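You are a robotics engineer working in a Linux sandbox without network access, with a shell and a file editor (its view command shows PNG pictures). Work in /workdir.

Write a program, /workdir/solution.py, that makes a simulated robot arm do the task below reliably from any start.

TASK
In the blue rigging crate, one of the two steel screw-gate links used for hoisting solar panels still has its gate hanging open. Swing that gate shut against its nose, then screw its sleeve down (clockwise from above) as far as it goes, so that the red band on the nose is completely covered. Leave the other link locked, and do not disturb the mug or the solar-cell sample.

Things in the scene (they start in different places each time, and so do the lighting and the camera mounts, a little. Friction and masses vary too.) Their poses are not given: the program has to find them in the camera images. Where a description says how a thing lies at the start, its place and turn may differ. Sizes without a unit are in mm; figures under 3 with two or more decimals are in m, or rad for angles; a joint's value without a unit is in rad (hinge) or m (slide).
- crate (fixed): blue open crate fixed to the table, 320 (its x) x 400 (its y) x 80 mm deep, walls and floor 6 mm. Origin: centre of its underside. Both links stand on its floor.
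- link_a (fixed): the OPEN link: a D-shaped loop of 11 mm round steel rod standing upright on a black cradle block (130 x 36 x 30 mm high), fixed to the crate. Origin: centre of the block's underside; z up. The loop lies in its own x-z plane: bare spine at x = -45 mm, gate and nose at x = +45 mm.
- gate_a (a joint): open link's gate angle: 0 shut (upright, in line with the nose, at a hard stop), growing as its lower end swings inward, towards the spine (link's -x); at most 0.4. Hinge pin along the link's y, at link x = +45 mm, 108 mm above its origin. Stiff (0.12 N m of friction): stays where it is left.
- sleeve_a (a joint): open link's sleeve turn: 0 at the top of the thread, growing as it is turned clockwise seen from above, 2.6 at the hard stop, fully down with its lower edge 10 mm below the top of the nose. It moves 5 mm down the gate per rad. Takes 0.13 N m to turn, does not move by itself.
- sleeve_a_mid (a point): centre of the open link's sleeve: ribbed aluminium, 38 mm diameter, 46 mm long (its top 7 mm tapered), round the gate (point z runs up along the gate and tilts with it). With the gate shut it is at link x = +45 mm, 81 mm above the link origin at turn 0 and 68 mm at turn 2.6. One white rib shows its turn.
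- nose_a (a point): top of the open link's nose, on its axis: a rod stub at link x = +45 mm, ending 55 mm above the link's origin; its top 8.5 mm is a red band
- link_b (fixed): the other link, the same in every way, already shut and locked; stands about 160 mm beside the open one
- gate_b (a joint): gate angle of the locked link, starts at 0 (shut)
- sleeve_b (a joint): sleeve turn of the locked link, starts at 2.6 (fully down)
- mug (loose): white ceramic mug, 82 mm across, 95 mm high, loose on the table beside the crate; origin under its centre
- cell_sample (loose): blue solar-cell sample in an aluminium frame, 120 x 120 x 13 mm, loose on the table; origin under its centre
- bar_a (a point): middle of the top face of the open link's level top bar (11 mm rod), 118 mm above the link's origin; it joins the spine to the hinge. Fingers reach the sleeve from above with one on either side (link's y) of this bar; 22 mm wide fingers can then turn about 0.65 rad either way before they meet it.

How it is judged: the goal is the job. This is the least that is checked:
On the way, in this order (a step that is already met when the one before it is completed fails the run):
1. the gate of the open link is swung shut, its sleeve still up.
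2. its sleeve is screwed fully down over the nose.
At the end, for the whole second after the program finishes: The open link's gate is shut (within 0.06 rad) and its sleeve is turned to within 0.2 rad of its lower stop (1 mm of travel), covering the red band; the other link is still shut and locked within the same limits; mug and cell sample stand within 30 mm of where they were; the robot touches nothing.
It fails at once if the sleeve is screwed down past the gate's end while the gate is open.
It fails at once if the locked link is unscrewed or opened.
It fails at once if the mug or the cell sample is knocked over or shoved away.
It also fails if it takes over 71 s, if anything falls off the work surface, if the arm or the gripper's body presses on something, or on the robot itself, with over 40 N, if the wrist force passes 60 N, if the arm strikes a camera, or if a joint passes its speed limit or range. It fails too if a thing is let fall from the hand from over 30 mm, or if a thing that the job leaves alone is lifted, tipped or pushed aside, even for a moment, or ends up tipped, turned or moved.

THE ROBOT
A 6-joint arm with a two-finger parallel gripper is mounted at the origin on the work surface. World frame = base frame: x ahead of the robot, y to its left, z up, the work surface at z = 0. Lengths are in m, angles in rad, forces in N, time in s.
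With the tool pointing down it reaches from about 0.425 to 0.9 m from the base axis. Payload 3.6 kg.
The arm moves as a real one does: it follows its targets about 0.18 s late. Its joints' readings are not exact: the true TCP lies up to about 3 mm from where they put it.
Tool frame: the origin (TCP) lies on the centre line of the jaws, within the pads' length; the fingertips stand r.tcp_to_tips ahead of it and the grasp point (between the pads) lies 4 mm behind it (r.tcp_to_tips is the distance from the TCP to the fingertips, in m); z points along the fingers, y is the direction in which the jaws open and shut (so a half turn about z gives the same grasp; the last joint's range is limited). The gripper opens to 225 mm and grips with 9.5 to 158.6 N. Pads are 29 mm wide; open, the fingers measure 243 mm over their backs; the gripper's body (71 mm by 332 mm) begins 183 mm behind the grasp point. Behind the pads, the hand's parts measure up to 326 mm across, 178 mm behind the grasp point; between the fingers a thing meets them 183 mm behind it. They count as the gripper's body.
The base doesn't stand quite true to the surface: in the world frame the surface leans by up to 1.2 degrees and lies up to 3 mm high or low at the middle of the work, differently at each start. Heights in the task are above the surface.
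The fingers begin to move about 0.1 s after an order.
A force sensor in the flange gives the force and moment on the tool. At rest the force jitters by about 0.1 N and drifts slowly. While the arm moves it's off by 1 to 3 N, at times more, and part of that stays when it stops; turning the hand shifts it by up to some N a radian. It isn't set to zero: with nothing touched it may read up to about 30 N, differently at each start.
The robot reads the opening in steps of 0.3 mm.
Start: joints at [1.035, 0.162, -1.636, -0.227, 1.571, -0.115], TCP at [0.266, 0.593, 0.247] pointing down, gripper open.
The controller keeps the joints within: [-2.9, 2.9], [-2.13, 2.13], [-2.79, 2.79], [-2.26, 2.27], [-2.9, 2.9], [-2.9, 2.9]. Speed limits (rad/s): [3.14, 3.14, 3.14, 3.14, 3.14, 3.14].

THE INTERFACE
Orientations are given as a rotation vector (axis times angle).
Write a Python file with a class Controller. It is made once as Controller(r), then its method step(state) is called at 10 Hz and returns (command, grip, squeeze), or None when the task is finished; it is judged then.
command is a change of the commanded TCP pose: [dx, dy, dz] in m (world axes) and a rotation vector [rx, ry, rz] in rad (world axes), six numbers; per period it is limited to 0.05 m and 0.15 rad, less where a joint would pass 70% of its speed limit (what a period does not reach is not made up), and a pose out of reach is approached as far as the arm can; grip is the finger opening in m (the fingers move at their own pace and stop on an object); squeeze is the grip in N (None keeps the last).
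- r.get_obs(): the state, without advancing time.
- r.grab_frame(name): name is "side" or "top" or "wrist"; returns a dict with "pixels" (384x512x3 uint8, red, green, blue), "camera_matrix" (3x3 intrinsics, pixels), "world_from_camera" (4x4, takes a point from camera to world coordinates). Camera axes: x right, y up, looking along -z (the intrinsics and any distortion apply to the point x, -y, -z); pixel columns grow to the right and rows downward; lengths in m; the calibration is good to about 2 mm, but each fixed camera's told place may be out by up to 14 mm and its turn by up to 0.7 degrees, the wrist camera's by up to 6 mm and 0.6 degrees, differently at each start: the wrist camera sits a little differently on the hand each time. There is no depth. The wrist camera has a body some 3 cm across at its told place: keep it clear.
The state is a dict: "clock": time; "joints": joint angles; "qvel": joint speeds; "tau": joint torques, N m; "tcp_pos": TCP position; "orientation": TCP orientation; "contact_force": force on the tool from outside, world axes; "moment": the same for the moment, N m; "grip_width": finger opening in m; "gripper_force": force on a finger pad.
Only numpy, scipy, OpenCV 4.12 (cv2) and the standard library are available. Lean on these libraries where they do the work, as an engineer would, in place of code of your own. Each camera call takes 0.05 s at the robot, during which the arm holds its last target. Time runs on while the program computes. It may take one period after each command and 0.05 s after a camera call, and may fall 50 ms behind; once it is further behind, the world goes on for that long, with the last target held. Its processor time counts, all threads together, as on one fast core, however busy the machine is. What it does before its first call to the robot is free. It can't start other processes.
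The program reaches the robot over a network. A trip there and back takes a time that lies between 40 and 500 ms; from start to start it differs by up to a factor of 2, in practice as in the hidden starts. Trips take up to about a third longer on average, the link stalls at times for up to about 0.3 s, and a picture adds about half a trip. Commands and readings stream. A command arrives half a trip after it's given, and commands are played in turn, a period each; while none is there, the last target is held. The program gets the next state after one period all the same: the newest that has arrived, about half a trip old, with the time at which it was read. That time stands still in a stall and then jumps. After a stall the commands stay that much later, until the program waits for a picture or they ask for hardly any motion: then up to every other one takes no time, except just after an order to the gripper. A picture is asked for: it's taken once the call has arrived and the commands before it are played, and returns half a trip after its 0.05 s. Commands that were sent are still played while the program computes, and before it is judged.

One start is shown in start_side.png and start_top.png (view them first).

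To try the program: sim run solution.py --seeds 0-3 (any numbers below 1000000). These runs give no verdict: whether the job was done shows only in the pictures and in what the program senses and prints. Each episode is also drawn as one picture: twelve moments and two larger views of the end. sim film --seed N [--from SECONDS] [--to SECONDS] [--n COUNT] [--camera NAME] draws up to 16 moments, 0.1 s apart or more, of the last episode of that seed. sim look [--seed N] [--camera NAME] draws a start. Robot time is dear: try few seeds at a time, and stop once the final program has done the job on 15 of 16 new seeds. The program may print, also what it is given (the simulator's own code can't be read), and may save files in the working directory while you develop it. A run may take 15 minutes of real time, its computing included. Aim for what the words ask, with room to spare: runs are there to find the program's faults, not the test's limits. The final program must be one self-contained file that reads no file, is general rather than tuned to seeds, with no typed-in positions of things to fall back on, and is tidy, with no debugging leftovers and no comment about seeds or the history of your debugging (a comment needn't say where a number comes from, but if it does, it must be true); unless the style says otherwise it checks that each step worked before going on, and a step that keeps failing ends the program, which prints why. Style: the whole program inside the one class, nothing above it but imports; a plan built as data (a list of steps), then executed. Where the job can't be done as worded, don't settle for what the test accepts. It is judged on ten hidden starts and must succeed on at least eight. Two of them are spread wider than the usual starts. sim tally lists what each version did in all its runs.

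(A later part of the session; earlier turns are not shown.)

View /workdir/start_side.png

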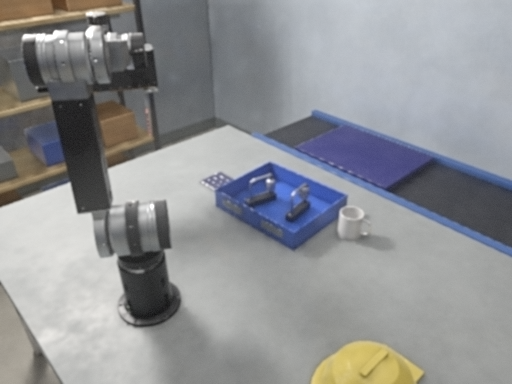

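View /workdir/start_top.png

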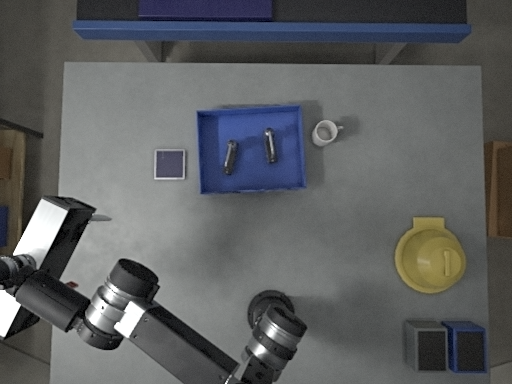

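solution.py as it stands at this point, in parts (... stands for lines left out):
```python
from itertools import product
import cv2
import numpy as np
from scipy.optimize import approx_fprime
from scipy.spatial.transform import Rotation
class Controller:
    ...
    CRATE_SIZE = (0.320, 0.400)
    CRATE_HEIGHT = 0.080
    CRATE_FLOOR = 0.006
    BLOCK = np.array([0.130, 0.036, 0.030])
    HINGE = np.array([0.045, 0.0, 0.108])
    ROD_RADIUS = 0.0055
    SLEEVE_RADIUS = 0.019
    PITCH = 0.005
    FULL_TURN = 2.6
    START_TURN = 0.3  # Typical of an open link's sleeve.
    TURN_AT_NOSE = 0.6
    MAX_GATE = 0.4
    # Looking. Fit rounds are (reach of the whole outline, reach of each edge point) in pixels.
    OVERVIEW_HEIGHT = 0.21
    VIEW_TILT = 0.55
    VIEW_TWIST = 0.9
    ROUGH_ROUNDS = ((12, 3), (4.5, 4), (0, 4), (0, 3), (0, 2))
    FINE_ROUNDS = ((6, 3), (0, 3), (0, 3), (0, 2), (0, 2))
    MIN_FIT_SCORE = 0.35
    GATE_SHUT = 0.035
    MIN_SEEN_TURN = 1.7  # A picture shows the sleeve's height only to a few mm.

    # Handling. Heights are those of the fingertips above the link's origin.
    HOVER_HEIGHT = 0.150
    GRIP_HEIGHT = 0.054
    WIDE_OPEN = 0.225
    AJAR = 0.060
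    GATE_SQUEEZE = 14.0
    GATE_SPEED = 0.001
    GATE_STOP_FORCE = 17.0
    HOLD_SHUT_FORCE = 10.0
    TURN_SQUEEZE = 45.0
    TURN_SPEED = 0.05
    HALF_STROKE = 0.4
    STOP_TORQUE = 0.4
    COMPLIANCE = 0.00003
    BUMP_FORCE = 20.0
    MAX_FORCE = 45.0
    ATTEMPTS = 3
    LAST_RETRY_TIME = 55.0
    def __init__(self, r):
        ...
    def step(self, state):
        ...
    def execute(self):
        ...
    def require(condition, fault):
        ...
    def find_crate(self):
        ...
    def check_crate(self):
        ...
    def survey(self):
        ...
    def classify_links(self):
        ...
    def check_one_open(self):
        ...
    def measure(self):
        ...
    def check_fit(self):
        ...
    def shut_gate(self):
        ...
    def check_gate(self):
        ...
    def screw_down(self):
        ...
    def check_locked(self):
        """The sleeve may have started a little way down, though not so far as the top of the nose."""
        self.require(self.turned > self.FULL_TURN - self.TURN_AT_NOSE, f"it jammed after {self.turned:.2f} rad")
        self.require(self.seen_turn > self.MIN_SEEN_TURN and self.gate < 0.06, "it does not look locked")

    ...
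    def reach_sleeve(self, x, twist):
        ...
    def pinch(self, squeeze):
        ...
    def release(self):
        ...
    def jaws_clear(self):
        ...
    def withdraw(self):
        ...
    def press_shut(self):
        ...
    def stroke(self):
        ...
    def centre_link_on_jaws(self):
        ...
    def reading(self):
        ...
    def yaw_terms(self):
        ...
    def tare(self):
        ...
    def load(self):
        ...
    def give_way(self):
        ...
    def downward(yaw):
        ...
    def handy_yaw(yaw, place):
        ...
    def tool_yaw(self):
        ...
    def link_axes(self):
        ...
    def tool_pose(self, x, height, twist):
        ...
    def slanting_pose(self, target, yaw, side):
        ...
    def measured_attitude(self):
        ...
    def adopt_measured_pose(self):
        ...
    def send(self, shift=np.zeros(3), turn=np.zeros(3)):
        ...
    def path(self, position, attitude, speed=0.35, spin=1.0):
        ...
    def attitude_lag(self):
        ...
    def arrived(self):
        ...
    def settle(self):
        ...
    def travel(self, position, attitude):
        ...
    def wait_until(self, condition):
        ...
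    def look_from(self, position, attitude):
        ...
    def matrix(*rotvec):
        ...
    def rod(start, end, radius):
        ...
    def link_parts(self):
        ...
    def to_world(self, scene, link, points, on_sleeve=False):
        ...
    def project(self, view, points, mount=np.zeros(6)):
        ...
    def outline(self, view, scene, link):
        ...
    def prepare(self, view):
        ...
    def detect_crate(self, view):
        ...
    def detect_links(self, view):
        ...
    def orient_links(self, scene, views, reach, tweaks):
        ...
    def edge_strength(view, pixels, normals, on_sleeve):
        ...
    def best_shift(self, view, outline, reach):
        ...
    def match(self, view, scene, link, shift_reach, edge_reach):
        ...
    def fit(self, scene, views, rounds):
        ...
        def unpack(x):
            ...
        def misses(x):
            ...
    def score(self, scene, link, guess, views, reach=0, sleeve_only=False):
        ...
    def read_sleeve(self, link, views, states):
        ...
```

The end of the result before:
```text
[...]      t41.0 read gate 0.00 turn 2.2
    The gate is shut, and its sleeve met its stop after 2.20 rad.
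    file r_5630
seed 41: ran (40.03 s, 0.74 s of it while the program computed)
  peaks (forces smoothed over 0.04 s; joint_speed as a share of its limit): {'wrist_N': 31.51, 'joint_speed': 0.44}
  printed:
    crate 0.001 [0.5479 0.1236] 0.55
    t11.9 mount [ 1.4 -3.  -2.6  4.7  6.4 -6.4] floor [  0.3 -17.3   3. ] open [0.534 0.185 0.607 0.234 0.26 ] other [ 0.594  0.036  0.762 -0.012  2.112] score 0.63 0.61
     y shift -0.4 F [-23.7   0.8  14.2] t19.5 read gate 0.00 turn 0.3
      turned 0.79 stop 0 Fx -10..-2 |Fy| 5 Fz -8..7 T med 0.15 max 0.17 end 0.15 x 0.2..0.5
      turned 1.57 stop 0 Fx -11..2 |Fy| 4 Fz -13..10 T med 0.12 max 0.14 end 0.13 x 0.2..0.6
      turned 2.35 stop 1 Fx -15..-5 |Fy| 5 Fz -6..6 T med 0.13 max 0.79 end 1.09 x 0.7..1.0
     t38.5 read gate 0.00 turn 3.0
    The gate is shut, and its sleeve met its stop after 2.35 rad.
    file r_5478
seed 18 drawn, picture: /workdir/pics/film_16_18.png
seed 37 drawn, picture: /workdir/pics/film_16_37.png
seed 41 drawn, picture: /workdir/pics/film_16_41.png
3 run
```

```bash
cd /workdir; sed -i 's/GATE_SHUT = 0.035/GATE_SHUT = 0.055/; s/self.MIN_SEEN_TURN and self.gate < 0.06,/self.MIN_SEEN_TURN and self.gate < self.GATE_SHUT,/' solution.py; sed -n 1,300p solution.py; awk 'length>120' solution.py
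```

```bash
cd /workdir; sim run solution.py --seeds 1000-1007
```

```text
from itertools import product

import cv2
import numpy as np
from scipy.optimize import approx_fprime
from scipy.spatial.transform import Rotation


class Controller:
    """Shuts the gate of the open screw-gate link and screws its sleeve down.

    The links are located by fitting an outline model to several wrist pictures, which also
    calibrates the wrist camera's mount. The sleeve is then pinched and drawn against the gate's
    stop, and turned in short strokes, with the gate pressed shut, until the thread's stop is felt.

    A scene is a dict: "mount" (the wrist camera's shift and turn away from its told pose),
    "floor" (lift and lean of the crate's floor) and "links" (rows of x, y, yaw, gate, turn).
    Units are m, rad, N and s; speeds of guarded motions are per control period.
    """

    # The crate and the links.
    CRATE_SIZE = (0.320, 0.400)
    CRATE_HEIGHT = 0.080
    CRATE_FLOOR = 0.006
    BLOCK = np.array([0.130, 0.036, 0.030])
    HINGE = np.array([0.045, 0.0, 0.108])
    ROD_RADIUS = 0.0055
    SLEEVE_RADIUS = 0.019
    PITCH = 0.005
    FULL_TURN = 2.6
    START_TURN = 0.3  # Typical of an open link's sleeve.
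    TURN_AT_NOSE = 0.6
    MAX_GATE = 0.4

    # Looking. Fit rounds are (reach of the whole outline, reach of each edge point) in pixels.
    OVERVIEW_HEIGHT = 0.21
    VIEW_TILT = 0.55
    VIEW_TWIST = 0.9
    ROUGH_ROUNDS = ((12, 3), (4.5, 4), (0, 4), (0, 3), (0, 2))
    FINE_ROUNDS = ((6, 3), (0, 3), (0, 3), (0, 2), (0, 2))
    MIN_FIT_SCORE = 0.35
    GATE_SHUT = 0.055
    MIN_SEEN_TURN = 1.7  # A picture shows the sleeve's height only to a few mm.

    # Handling. Heights are those of the fingertips above the link's origin.
    HOVER_HEIGHT = 0.150
    GRIP_HEIGHT = 0.054
    WIDE_OPEN = 0.225
    AJAR = 0.060
    GATE_SQUEEZE = 14.0
    GATE_SPEED = 0.001
    GATE_STOP_FORCE = 17.0
    HOLD_SHUT_FORCE = 10.0
    TURN_SQUEEZE = 45.0
    TURN_SPEED = 0.05
    HALF_STROKE = 0.4
    STOP_TORQUE = 0.4
    COMPLIANCE = 0.00003
    BUMP_FORCE = 20.0
    MAX_FORCE = 45.0

    ATTEMPTS = 3
    LAST_RETRY_TIME = 55.0

    def __init__(self, r):
        self.r = r
        self.parts = self.link_parts()
        self.grip, self.squeeze = self.WIDE_OPEN, self.GATE_SQUEEZE
        self.state = None
        self.at_sleeve = False
        self.turned = 0.0
        self.plan = [
            ("find the crate", self.find_crate, self.check_crate),
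            ("find the open link", self.survey, self.check_one_open),
            ("measure the open link", self.measure, self.check_fit),
            ("shut the gate", self.shut_gate, self.check_gate),
            ("screw the sleeve down", self.screw_down, self.check_locked),
        ]
        self.program = self.execute()

    def step(self, state):
        self.fresh = self.state is None or state["clock"] > self.state["clock"]
        self.state = state
        return next(self.program, None)

    def execute(self):
        """Runs the plan. An action yields commands; it or its check raises RuntimeError on failure."""
        self.adopt_measured_pose()
        for name, action, check in self.plan:
            for self.attempt in range(self.ATTEMPTS):
                try:
                    yield from action()
                    check()
                    break
                except RuntimeError as fault:
                    print(f"Could not {name}: {fault}.")
                    yield from self.withdraw()
                    if self.attempt == self.ATTEMPTS - 1 or self.state["clock"] > self.LAST_RETRY_TIME:
                        print(f"Giving up: could not {name}.")
                        return
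        print(f"The gate is shut, and its sleeve met its stop after {self.turned:.2f} rad.")

    @staticmethod
    def require(condition, fault):
        if not condition:
            raise RuntimeError(fault)

    # ---------------------------------------------------------------- steps of the plan

    def find_crate(self):
        yield from self.send()
        self.crate_misfit, self.crate, self.crate_yaw = self.detect_crate(self.r.grab_frame("top"))

    def check_crate(self):
        self.require(self.crate_misfit < 0.08, "nothing blue has the crate's size")

    def survey(self):
        """Fits both links to a picture from above and one from either side."""
        yaw = self.handy_yaw(self.crate_yaw, self.crate) + 0.3 * self.attempt
        self.views = [(yield from self.look_from(self.crate + (0, 0, self.OVERVIEW_HEIGHT), self.downward(yaw)))]
        scene = self.fit(self.detect_links(self.views[0]), self.views, ((9, 3), (0, 3)))
        middle = np.r_[scene["links"][:, :2].mean(0), 0.06]
        for side in (1, -1):
            self.views.append((yield from self.look_from(*self.slanting_pose(middle, yaw, side))))
        scene = self.orient_links(scene, self.views, 12, tweaks=np.radians((-3, 0, 3)))
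        self.scene = self.fit(scene, self.views, self.ROUGH_ROUNDS)
        self.classify_links()

    def classify_links(self):
        """Tries on each link the locked state and a range of open ones, and keeps what matches best."""
        ajar = [(gate, self.START_TURN) for gate in np.arange(0.04, self.MAX_GATE + 0.01, 0.03)]
        for link in (0, 1):
            self.scene["links"][link, 3:] = self.read_sleeve(link, self.views, [(0.0, self.FULL_TURN)] + ajar)
        self.open_links = np.flatnonzero(self.scene["links"][:, 3] > 0)

    def check_one_open(self):
        self.check_fit()
        self.require(len(self.open_links) == 1, f"{len(self.open_links)} links look open")
        self.link = self.open_links[0]

    def measure(self):
        """Adds pictures with the hand twisted both ways above the hinge, which pin down the tool's axis.

        The twist between the two shows how the force sensor's zero changes as the hand turns.
        """
        first, second = (self.tool_pose(self.HINGE[0], self.HOVER_HEIGHT, side * self.VIEW_TWIST) for side in (1, -1))
        self.views.append((yield from self.look_from(*first)))
        terms, readings = [], []
        for command in self.travel(*second):
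            terms.append(self.yaw_terms())
            readings.append(self.reading())
            yield command
        self.sensor_zero = np.linalg.lstsq(terms, readings, rcond=None)[0]
        self.views.append(self.prepare(self.r.grab_frame("wrist")))
        self.scene = self.fit(self.scene, self.views, self.FINE_ROUNDS)
        self.gate = np.clip(self.scene["links"][self.link, 3], 0, self.MAX_GATE)

    def check_fit(self):
        for link, row in enumerate(self.scene["links"]):
            score = self.score(self.scene, link, row, self.views)
            self.require(score > self.MIN_FIT_SCORE, "a link does not match the pictures")

    def shut_gate(self):
        """Pinches the sleeve lightly, draws it outwards against the gate's stop and looks at the result."""
        swing = 0.045 * np.sin(self.gate)
        yield from self.reach_sleeve(self.HINGE[0] - swing, 0.0)
        yield from self.pinch(self.GATE_SQUEEZE)
        outward = self.link_axes()[0]
        for _ in range(int((1.1 * swing + 0.012) / self.GATE_SPEED)):
            if -self.load()[0] @ outward > self.GATE_STOP_FORCE:
                break
            give = self.give_way()
            yield from self.send(give + outward * (self.GATE_SPEED - give @ outward))
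        for _ in range(4):
            yield from self.send(self.give_way())
        self.centre_link_on_jaws()
        yield from self.release()
        view = yield from self.look_from(*self.tool_pose(self.HINGE[0], self.GRIP_HEIGHT, 0.0))
        states = [(gate, self.START_TURN) for gate in np.arange(-0.03, self.MAX_GATE + 0.01, 0.01)]
        self.gate, _ = self.read_sleeve(self.link, [view], states)

    def check_gate(self):
        self.require(self.gate < self.GATE_SHUT, f"it still stands {self.gate:.2f} rad open")

    def screw_down(self):
        """Turns the sleeve stroke by stroke up to its stop, then backs off and looks at it from the side."""
        stopped = False
        limit = max(self.turned, self.FULL_TURN) + 1.0
        while not stopped:
            self.require(self.turned < limit, "the fingers turn without meeting a stop")
            yield from self.reach_sleeve(self.HINGE[0], self.HALF_STROKE)
            yield from self.pinch(self.TURN_SQUEEZE)
            yield from self.press_shut()
            stopped = yield from self.stroke()
            yield from self.release()
        yield from self.withdraw()
        sleeve = self.to_world(self.scene, self.link, np.array([[0.03, 0, 0.07]]))[0]
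        side = 1 if np.cross(self.crate, sleeve)[2] > 0 else -1
        view = yield from self.look_from(*self.slanting_pose(sleeve, self.tool_yaw(), side))
        states = product(np.arange(-0.04, 0.2, 0.04), np.arange(0, 3.3, 0.2))
        self.gate, self.seen_turn = self.read_sleeve(self.link, [view], states)

    def check_locked(self):
        """The sleeve may have started a little way down, though not so far as the top of the nose."""
        self.require(self.turned > self.FULL_TURN - self.TURN_AT_NOSE, f"it jammed after {self.turned:.2f} rad")
        self.require(self.seen_turn > self.MIN_SEEN_TURN and self.gate < self.GATE_SHUT, "it does not look locked")

    # ---------------------------------------------------------------- handling the sleeve

    def reach_sleeve(self, x, twist):
        """Puts the open jaws round the sleeve, coming from above if they are not there yet."""
        grip_pose = self.tool_pose(x, self.GRIP_HEIGHT - self.PITCH * min(self.turned, self.FULL_TURN), twist)
        if not self.at_sleeve:
            self.grip = self.AJAR
            yield from self.travel(*self.tool_pose(x, self.HOVER_HEIGHT, twist))
            narrowed = yield from self.wait_until(lambda: self.state["grip_width"] < self.AJAR + 0.005)
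            self.require(narrowed, "the jaws did not narrow")
            self.tare()
            self.at_sleeve = True
        for shift, turn in self.path(*grip_pose, speed=0.09):
            self.require(np.linalg.norm(self.load()[0]) < self.BUMP_FORCE, "the fingers bumped into something")
            yield from self.send(shift, turn)
        yield from self.settle()
        self.tare()

    def pinch(self, squeeze):
        self.grip, self.squeeze = 0.02, squeeze
        holding = yield from self.wait_until(lambda: self.state["gripper_force"] > 0.8 * squeeze)
        self.require(holding, "the jaws closed on nothing")
        width = self.state["grip_width"]
        self.require(abs(width - 2 * self.SLEEVE_RADIUS) < 0.004, f"the jaws hold something {width * 1000:.0f} mm wide")

    def release(self):
        self.grip = self.AJAR
        self.require((yield from self.wait_until(self.jaws_clear)), "the jaws did not open")

    def jaws_clear(self):
        return self.state["grip_width"] > self.AJAR - 0.01

    def withdraw(self):
        """Lets go and lifts the fingers straight up, clear of the link."""
        if self.at_sleeve:
            self.grip = self.AJAR
            yield from self.wait_until(self.jaws_clear)
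            hover, _ = self.tool_pose(self.HINGE[0], self.HOVER_HEIGHT, 0.0)
            yield from self.travel(np.r_[self.position[:2], hover[2]], self.attitude)
            self.grip, self.at_sleeve = self.WIDE_OPEN, False

    def press_shut(self):
        """Leans the held sleeve on the gate's stop, so that turning cannot swing the gate open."""
        outward = self.link_axes()[0]
        for _ in range(35):
            if -self.load()[0] @ outward > 0.6 * self.HOLD_SHUT_FORCE:
                return
            yield from self.send(self.give_way())
        raise RuntimeError("the gate's stop was not felt")

    def stroke(self):
        """Turns the held sleeve clockwise through one stroke; tells whether it met the thread's stop."""
        up = self.link_axes()[2]
        start = self.measured_attitude()
        to_send, blocked = 2 * self.HALF_STROKE, 0
        for _ in range(50):
            near_stop = self.turned + 2 * self.HALF_STROKE - to_send > self.FULL_TURN - self.TURN_AT_NOSE
            angle = min(self.TURN_SPEED / (2 if near_stop else 1), to_send)
            to_send -= angle
            yield from self.send(self.give_way() - up * self.PITCH * angle, -up * angle)
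            force, moment = self.load()
            if self.fresh:
                # Pulling or pushing along the thread makes a torque of its own, which is left out.
                blocked = blocked + 1 if (moment + self.PITCH * force) @ up > self.STOP_TORQUE else 0
            if blocked >= 2 or (to_send == 0 and self.attitude_lag() < 0.02):
                break
        self.turned += (start * self.measured_attitude().inv()).as_rotvec() @ up
        return blocked >= 2

    def centre_link_on_jaws(self):
        """The held sleeve centres the hand sideways, more exactly than the pictures do."""
        across = self.link_axes()[1]
        expected, _ = self.tool_pose(self.HINGE[0], self.GRIP_HEIGHT, 0.0)
        self.scene["links"][self.link, :2] += across[:2] * ((self.state["tcp_pos"] - expected) @ across)

    # ---------------------------------------------------------------- force

    def reading(self):
        return np.r_[self.state["contact_force"], self.state["moment"]]

    def yaw_terms(self):
        """1 and the cosine and sine of the hand's yaw: the sensor's zero is taken as linear in these."""
        return np.r_[1.0, self.measured_attitude().as_matrix()[:2, 0]]

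    def tare(self):
        self.sensor_zero[0] += self.reading() - self.yaw_terms() @ self.sensor_zero

    def load(self):
        """Force and moment on the tool since the last tare."""
        return np.split(self.reading() - self.yaw_terms() @ self.sensor_zero, 2)

    def give_way(self):
        """One period's shift that yields to every force but the one that keeps the gate shut."""
```

```text
seed 1000: ran (41.68 s, 0.88 s of it while the program computed)
  peaks (forces smoothed over 0.04 s; joint_speed as a share of its limit): {'wrist_N': 28.9, 'joint_speed': 0.47}
  printed:
    The gate is shut, and its sleeve met its stop after 2.30 rad.
seed 1001: ran (45.56 s, 0.98 s of it while the program computed)
  peaks (forces smoothed over 0.04 s; joint_speed as a share of its limit): {'wrist_N': 28.41, 'joint_speed': 0.46}
  printed:
    The gate is shut, and its sleeve met its stop after 2.41 rad.
seed 1002: ran (47.2 s, 1.06 s of it while the program computed)
  peaks (forces smoothed over 0.04 s; joint_speed as a share of its limit): {'wrist_N': 27.12, 'joint_speed': 0.41}
  printed:
    The gate is shut, and its sleeve met its stop after 2.52 rad.
seed 1003: ran (47.13 s, 1.32 s of it while the program computed)
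  peaks (forces smoothed over 0.04 s; joint_speed as a share of its limit): {'wrist_N': 29.0, 'joint_speed': 0.49}
  printed:
    The gate is shut, and its sleeve met its stop after 2.46 rad.
seed 1004: ran (46.16 s, 1.46 s of it while the program computed)
  peaks (forces smoothed over 0.04 s; joint_speed as a share of its limit): {'wrist_N': 31.19, 'joint_speed': 0.39}
  printed:
    The gate is shut, and its sleeve met its stop after 2.49 rad.
seed 1005: ran (44.37 s, 1.13 s of it while the program computed)
  peaks (forces smoothed over 0.04 s; joint_speed as a share of its limit): {'wrist_N': 28.51, 'joint_speed': 0.39}
  printed:
    The gate is shut, and its sleeve met its stop after 2.44 rad.
seed 1006: ran (40.99 s, 0.91 s of it while the program computed)
  peaks (forces smoothed over 0.04 s; joint_speed as a share of its limit): {'wrist_N': 29.19, 'joint_speed': 0.51}
  printed:
    The gate is shut, and its sleeve met its stop after 2.26 rad.
seed 1007: ran (41.01 s, 0.87 s of it while the program computed)
  peaks (forces smoothed over 0.04 s; joint_speed as a share of its limit): {'wrist_N': 30.95, 'joint_speed': 0.37}
  printed:
    The gate is shut, and its sleeve met its stop after 2.16 rad.
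seed 1000 drawn, picture: /workdir/pics/film_24_1000.png
seed 1001 drawn, picture: /workdir/pics/film_24_1001.png
seed 1002 drawn, picture: /workdir/pics/film_24_1002.png
seed 1003 drawn, picture: /workdir/pics/film_24_1003.png
seed 1004 drawn, picture: /workdir/pics/film_24_1004.png
seed 1005 drawn, picture: /workdir/pics/film_24_1005.png
seed 1006 drawn, picture: /workdir/pics/film_24_1006.png
seed 1007 drawn, picture: /workdir/pics/film_24_1007.png
8 run
```

```bash
cd /workdir; sim run solution.py --seeds 1008-1015; sim tally
```

View /workdir/pics/film_24_1007.png

```text
seed 1008: ran (45.34 s, 1.12 s of it while the program computed)
  peaks (forces smoothed over 0.04 s; joint_speed as a share of its limit): {'wrist_N': 32.72, 'joint_speed': 0.39}
  printed:
    The gate is shut, and its sleeve met its stop after 2.46 rad.
seed 1009: ran (45.42 s, 0.99 s of it while the program computed)
  peaks (forces smoothed over 0.04 s; joint_speed as a share of its limit): {'wrist_N': 29.42, 'joint_speed': 0.41}
  printed:
    The gate is shut, and its sleeve met its stop after 2.52 rad.
seed 1010: ran (42.87 s, 1.32 s of it while the program computed)
  peaks (forces smoothed over 0.04 s; joint_speed as a share of its limit): {'wrist_N': 27.87, 'joint_speed': 0.46}
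  printed:
    The gate is shut, and its sleeve met its stop after 2.31 rad.
seed 1011: ran (47.58 s, 1.32 s of it while the program computed)
  peaks (forces smoothed over 0.04 s; joint_speed as a share of its limit): {'wrist_N': 28.05, 'joint_speed': 0.39}
  printed:
    The gate is shut, and its sleeve met its stop after 2.66 rad.
seed 1012: ran (40.89 s, 1.22 s of it while the program computed)
  peaks (forces smoothed over 0.04 s; joint_speed as a share of its limit): {'wrist_N': 26.64, 'joint_speed': 0.38}
  printed:
    The gate is shut, and its sleeve met its stop after 2.21 rad.
seed 1013: ran (40.86 s, 1.36 s of it while the program computed)
  peaks (forces smoothed over 0.04 s; joint_speed as a share of its limit): {'wrist_N': 30.81, 'joint_speed': 0.41}
  printed:
    The gate is shut, and its sleeve met its stop after 2.23 rad.
seed 1014: ran (40.36 s, 0.92 s of it while the program computed)
  peaks (forces smoothed over 0.04 s; joint_speed as a share of its limit): {'wrist_N': 25.74, 'joint_speed': 0.46}
  printed:
    The gate is shut, and its sleeve met its stop after 2.34 rad.
seed 1015: ran (40.95 s, 1.19 s of it while the program computed)
  peaks (forces smoothed over 0.04 s; joint_speed as a share of its limit): {'wrist_N': 30.9, 'joint_speed': 0.48}
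  printed:
    The gate is shut, and its sleeve met its stop after 2.33 rad.
seed 1008 drawn, picture: /workdir/pics/film_32_1008.png
seed 1009 drawn, picture: /workdir/pics/film_32_1009.png
seed 1010 drawn, picture: /workdir/pics/film_32_1010.png
seed 1011 drawn, picture: /workdir/pics/film_32_1011.png
seed 1012 drawn, picture: /workdir/pics/film_32_1012.png
seed 1013 drawn, picture: /workdir/pics/film_32_1013.png
seed 1014 drawn, picture: /workdir/pics/film_32_1014.png
seed 1015 drawn, picture: /workdir/pics/film_32_1015.png
8 run
version 1, p0.py: 1 runs, on seeds 0; peak wrist force 0 N, highest fall 0 mm, largest shift of a thing to be left alone 0 mm
version 2, p1.py: 2 runs, on seeds 0-1; peak wrist force 5 N, highest fall 0 mm, largest shift of a thing to be left alone 0 mm
version 3, p2.py: 1 runs, on seeds 2; peak wrist force 25 N, highest fall 0 mm, largest shift of a thing to be left alone 0 mm
version 4, dev.py: 2 runs, on seeds 2-3; peak wrist force 28 N, highest fall 0 mm, largest shift of a thing to be left alone 0 mm
version 5, dev.py: 4 runs, on seeds 12,24,43-44; peak wrist force 31 N, highest fall 0 mm, largest shift of a thing to be left alone 0 mm
version 6, dev.py: 3 runs, on seeds 12,37,44; peak wrist force 31 N, highest fall 0 mm, largest shift of a thing to be left alone 0 mm
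version 7, dev.py: 3 runs, on seeds 18,37,41; peak wrist force 32 N, highest fall 0 mm, largest shift of a thing to be left alone 0 mm
version 8, solution.py as it stands: 16 runs, on seeds 1000-1015; peak wrist force 33 N, highest fall 0 mm, largest shift of a thing to be left alone 0 mm
```

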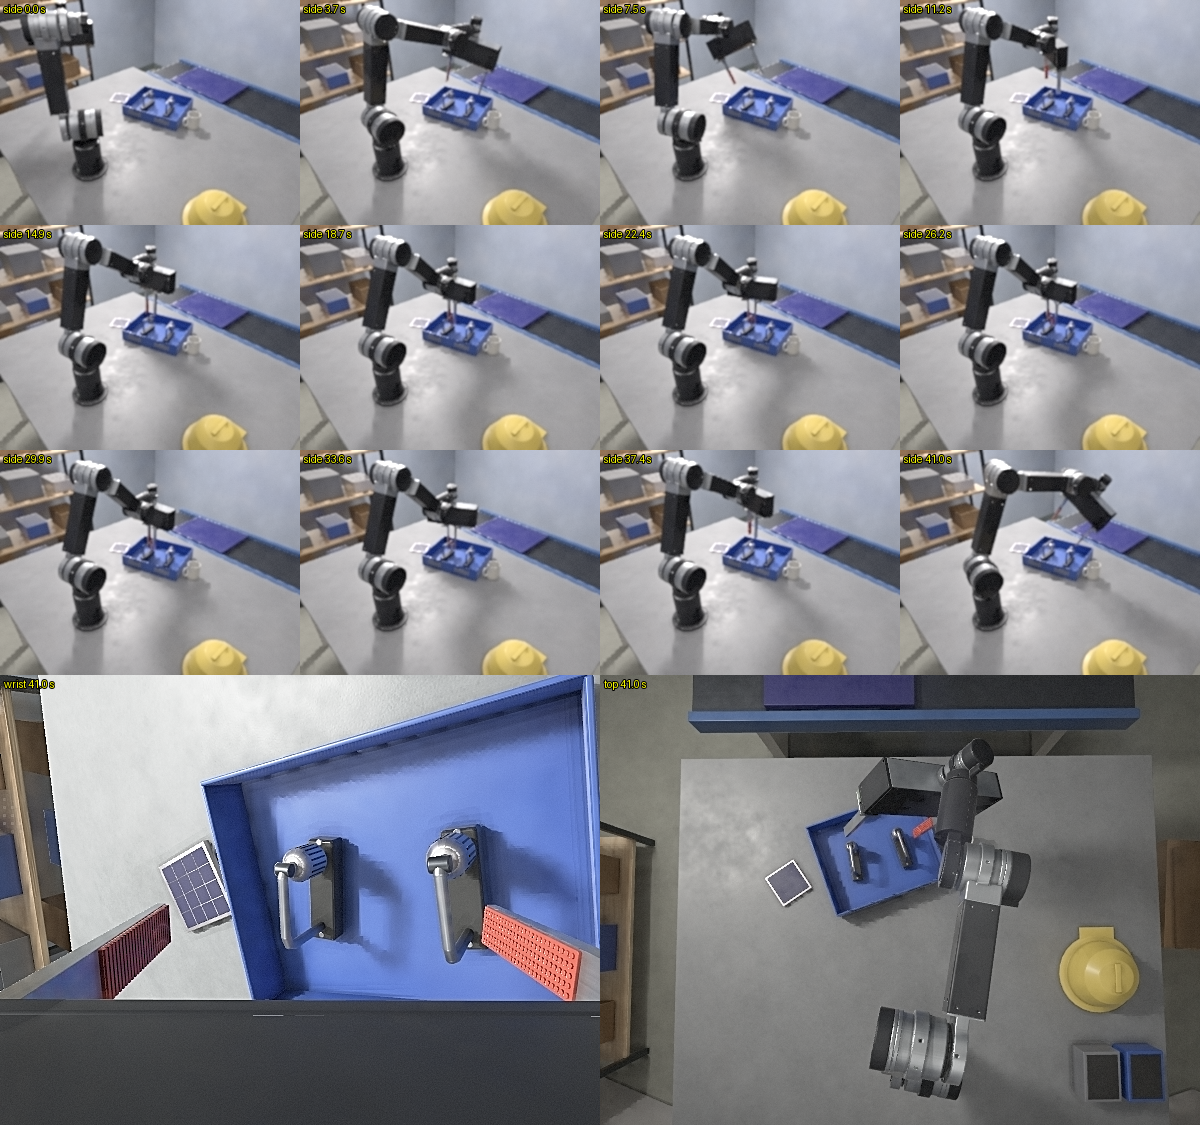

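```bash
cd /workdir; python3 - <<'E'
import cv2,numpy as np,glob
T=[]
for s in range(1000,1016):
    im=cv2.imread(glob.glob(f'pics/film_*_{s}.png')[0])[675:,:600]; t=cv2.resize(im[120:310,205:395],(380,380),interpolation=cv2.INTER_CUBIC); cv2.putText(t,str(s),(4,18),0,.6,(0,255,255)); T.append(t)
cv2.imwrite('m.png',np.vstack([np.hstack(T[i:i+4]) for i in range(0,16,4)]))
E
f=$(sim film --seed 1007 --from 15.5 --to 20.5 --n 4 --camera wrist | awk '{print $NF}'); echo $f; cp $f m2.png
```

View /workdir/m.png

View /workdir/m2.png

```text
/workdir/pics/part_0_1007.png
```

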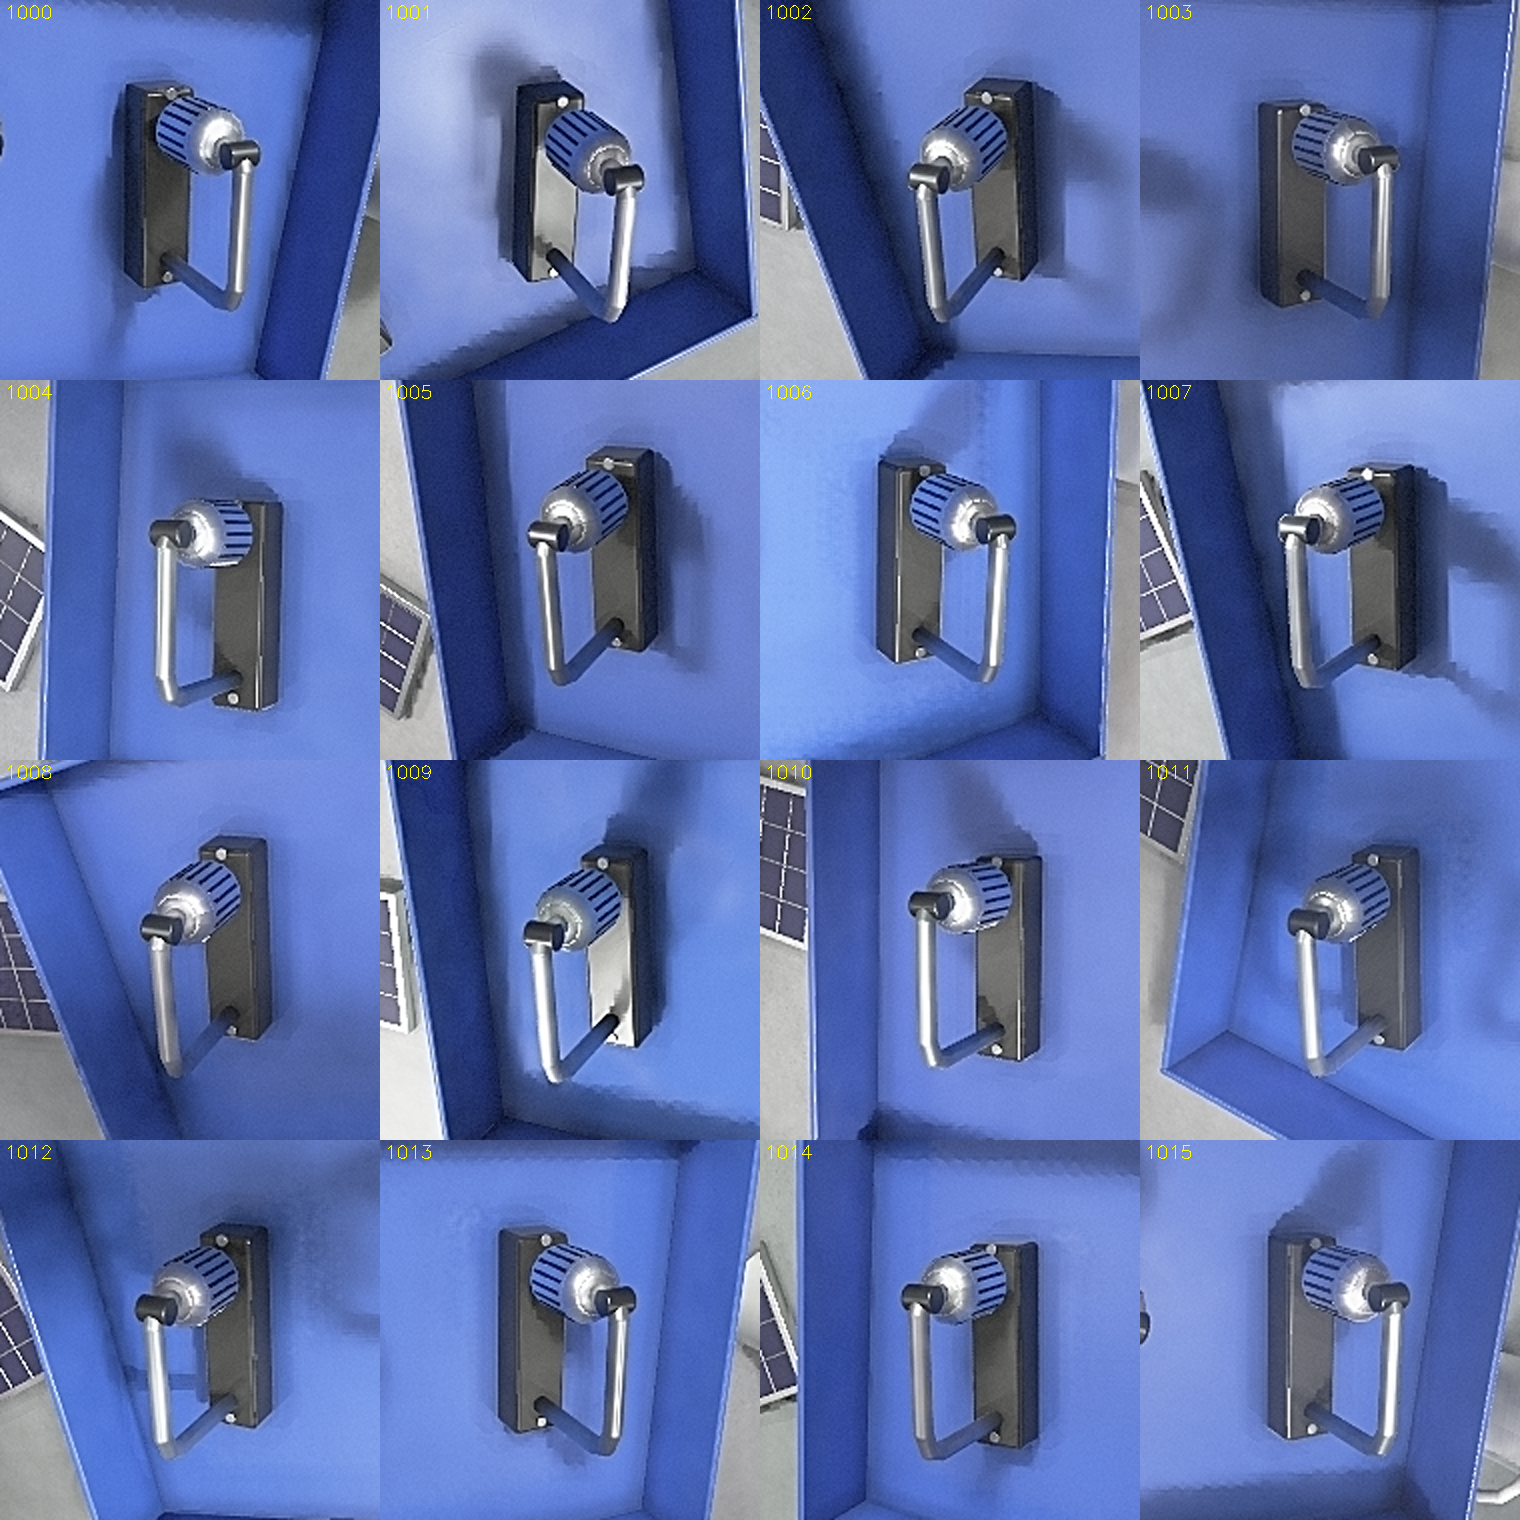

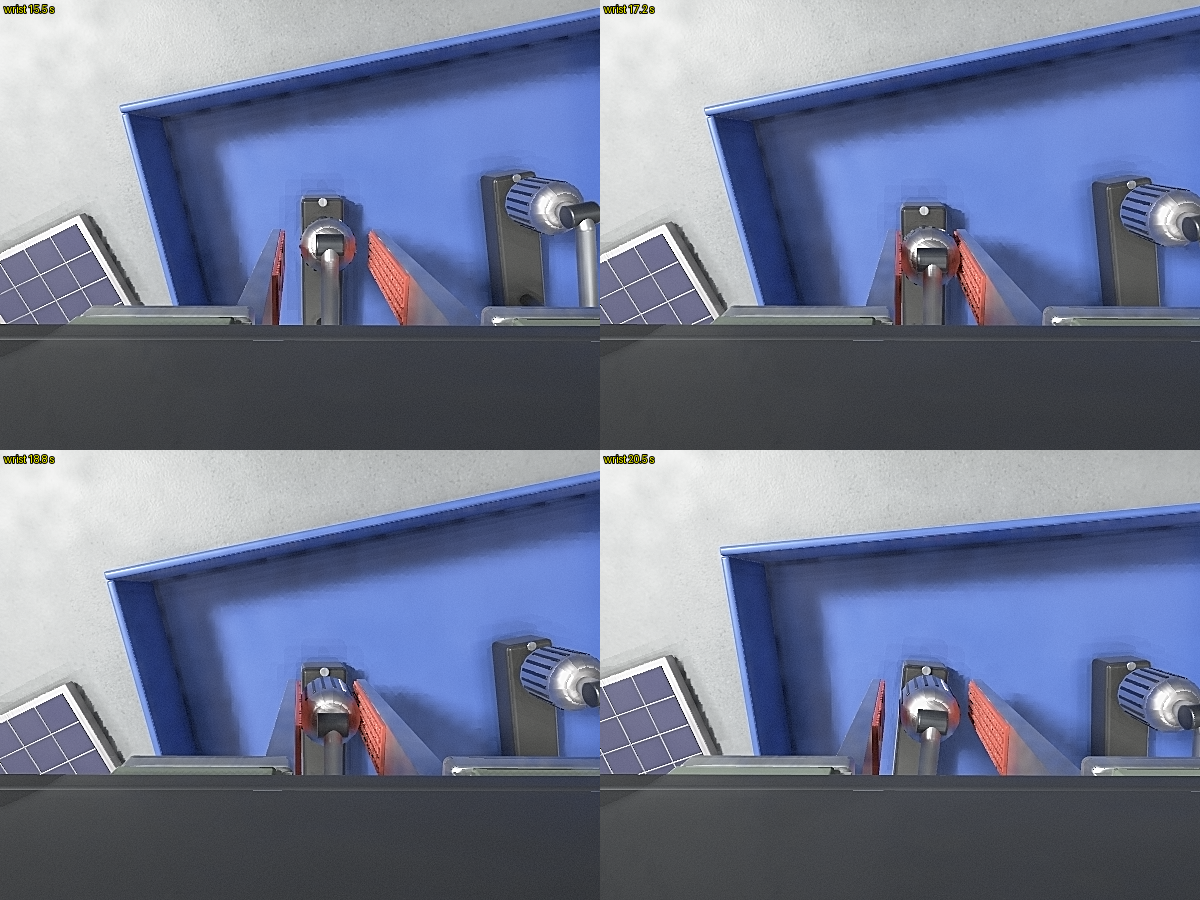

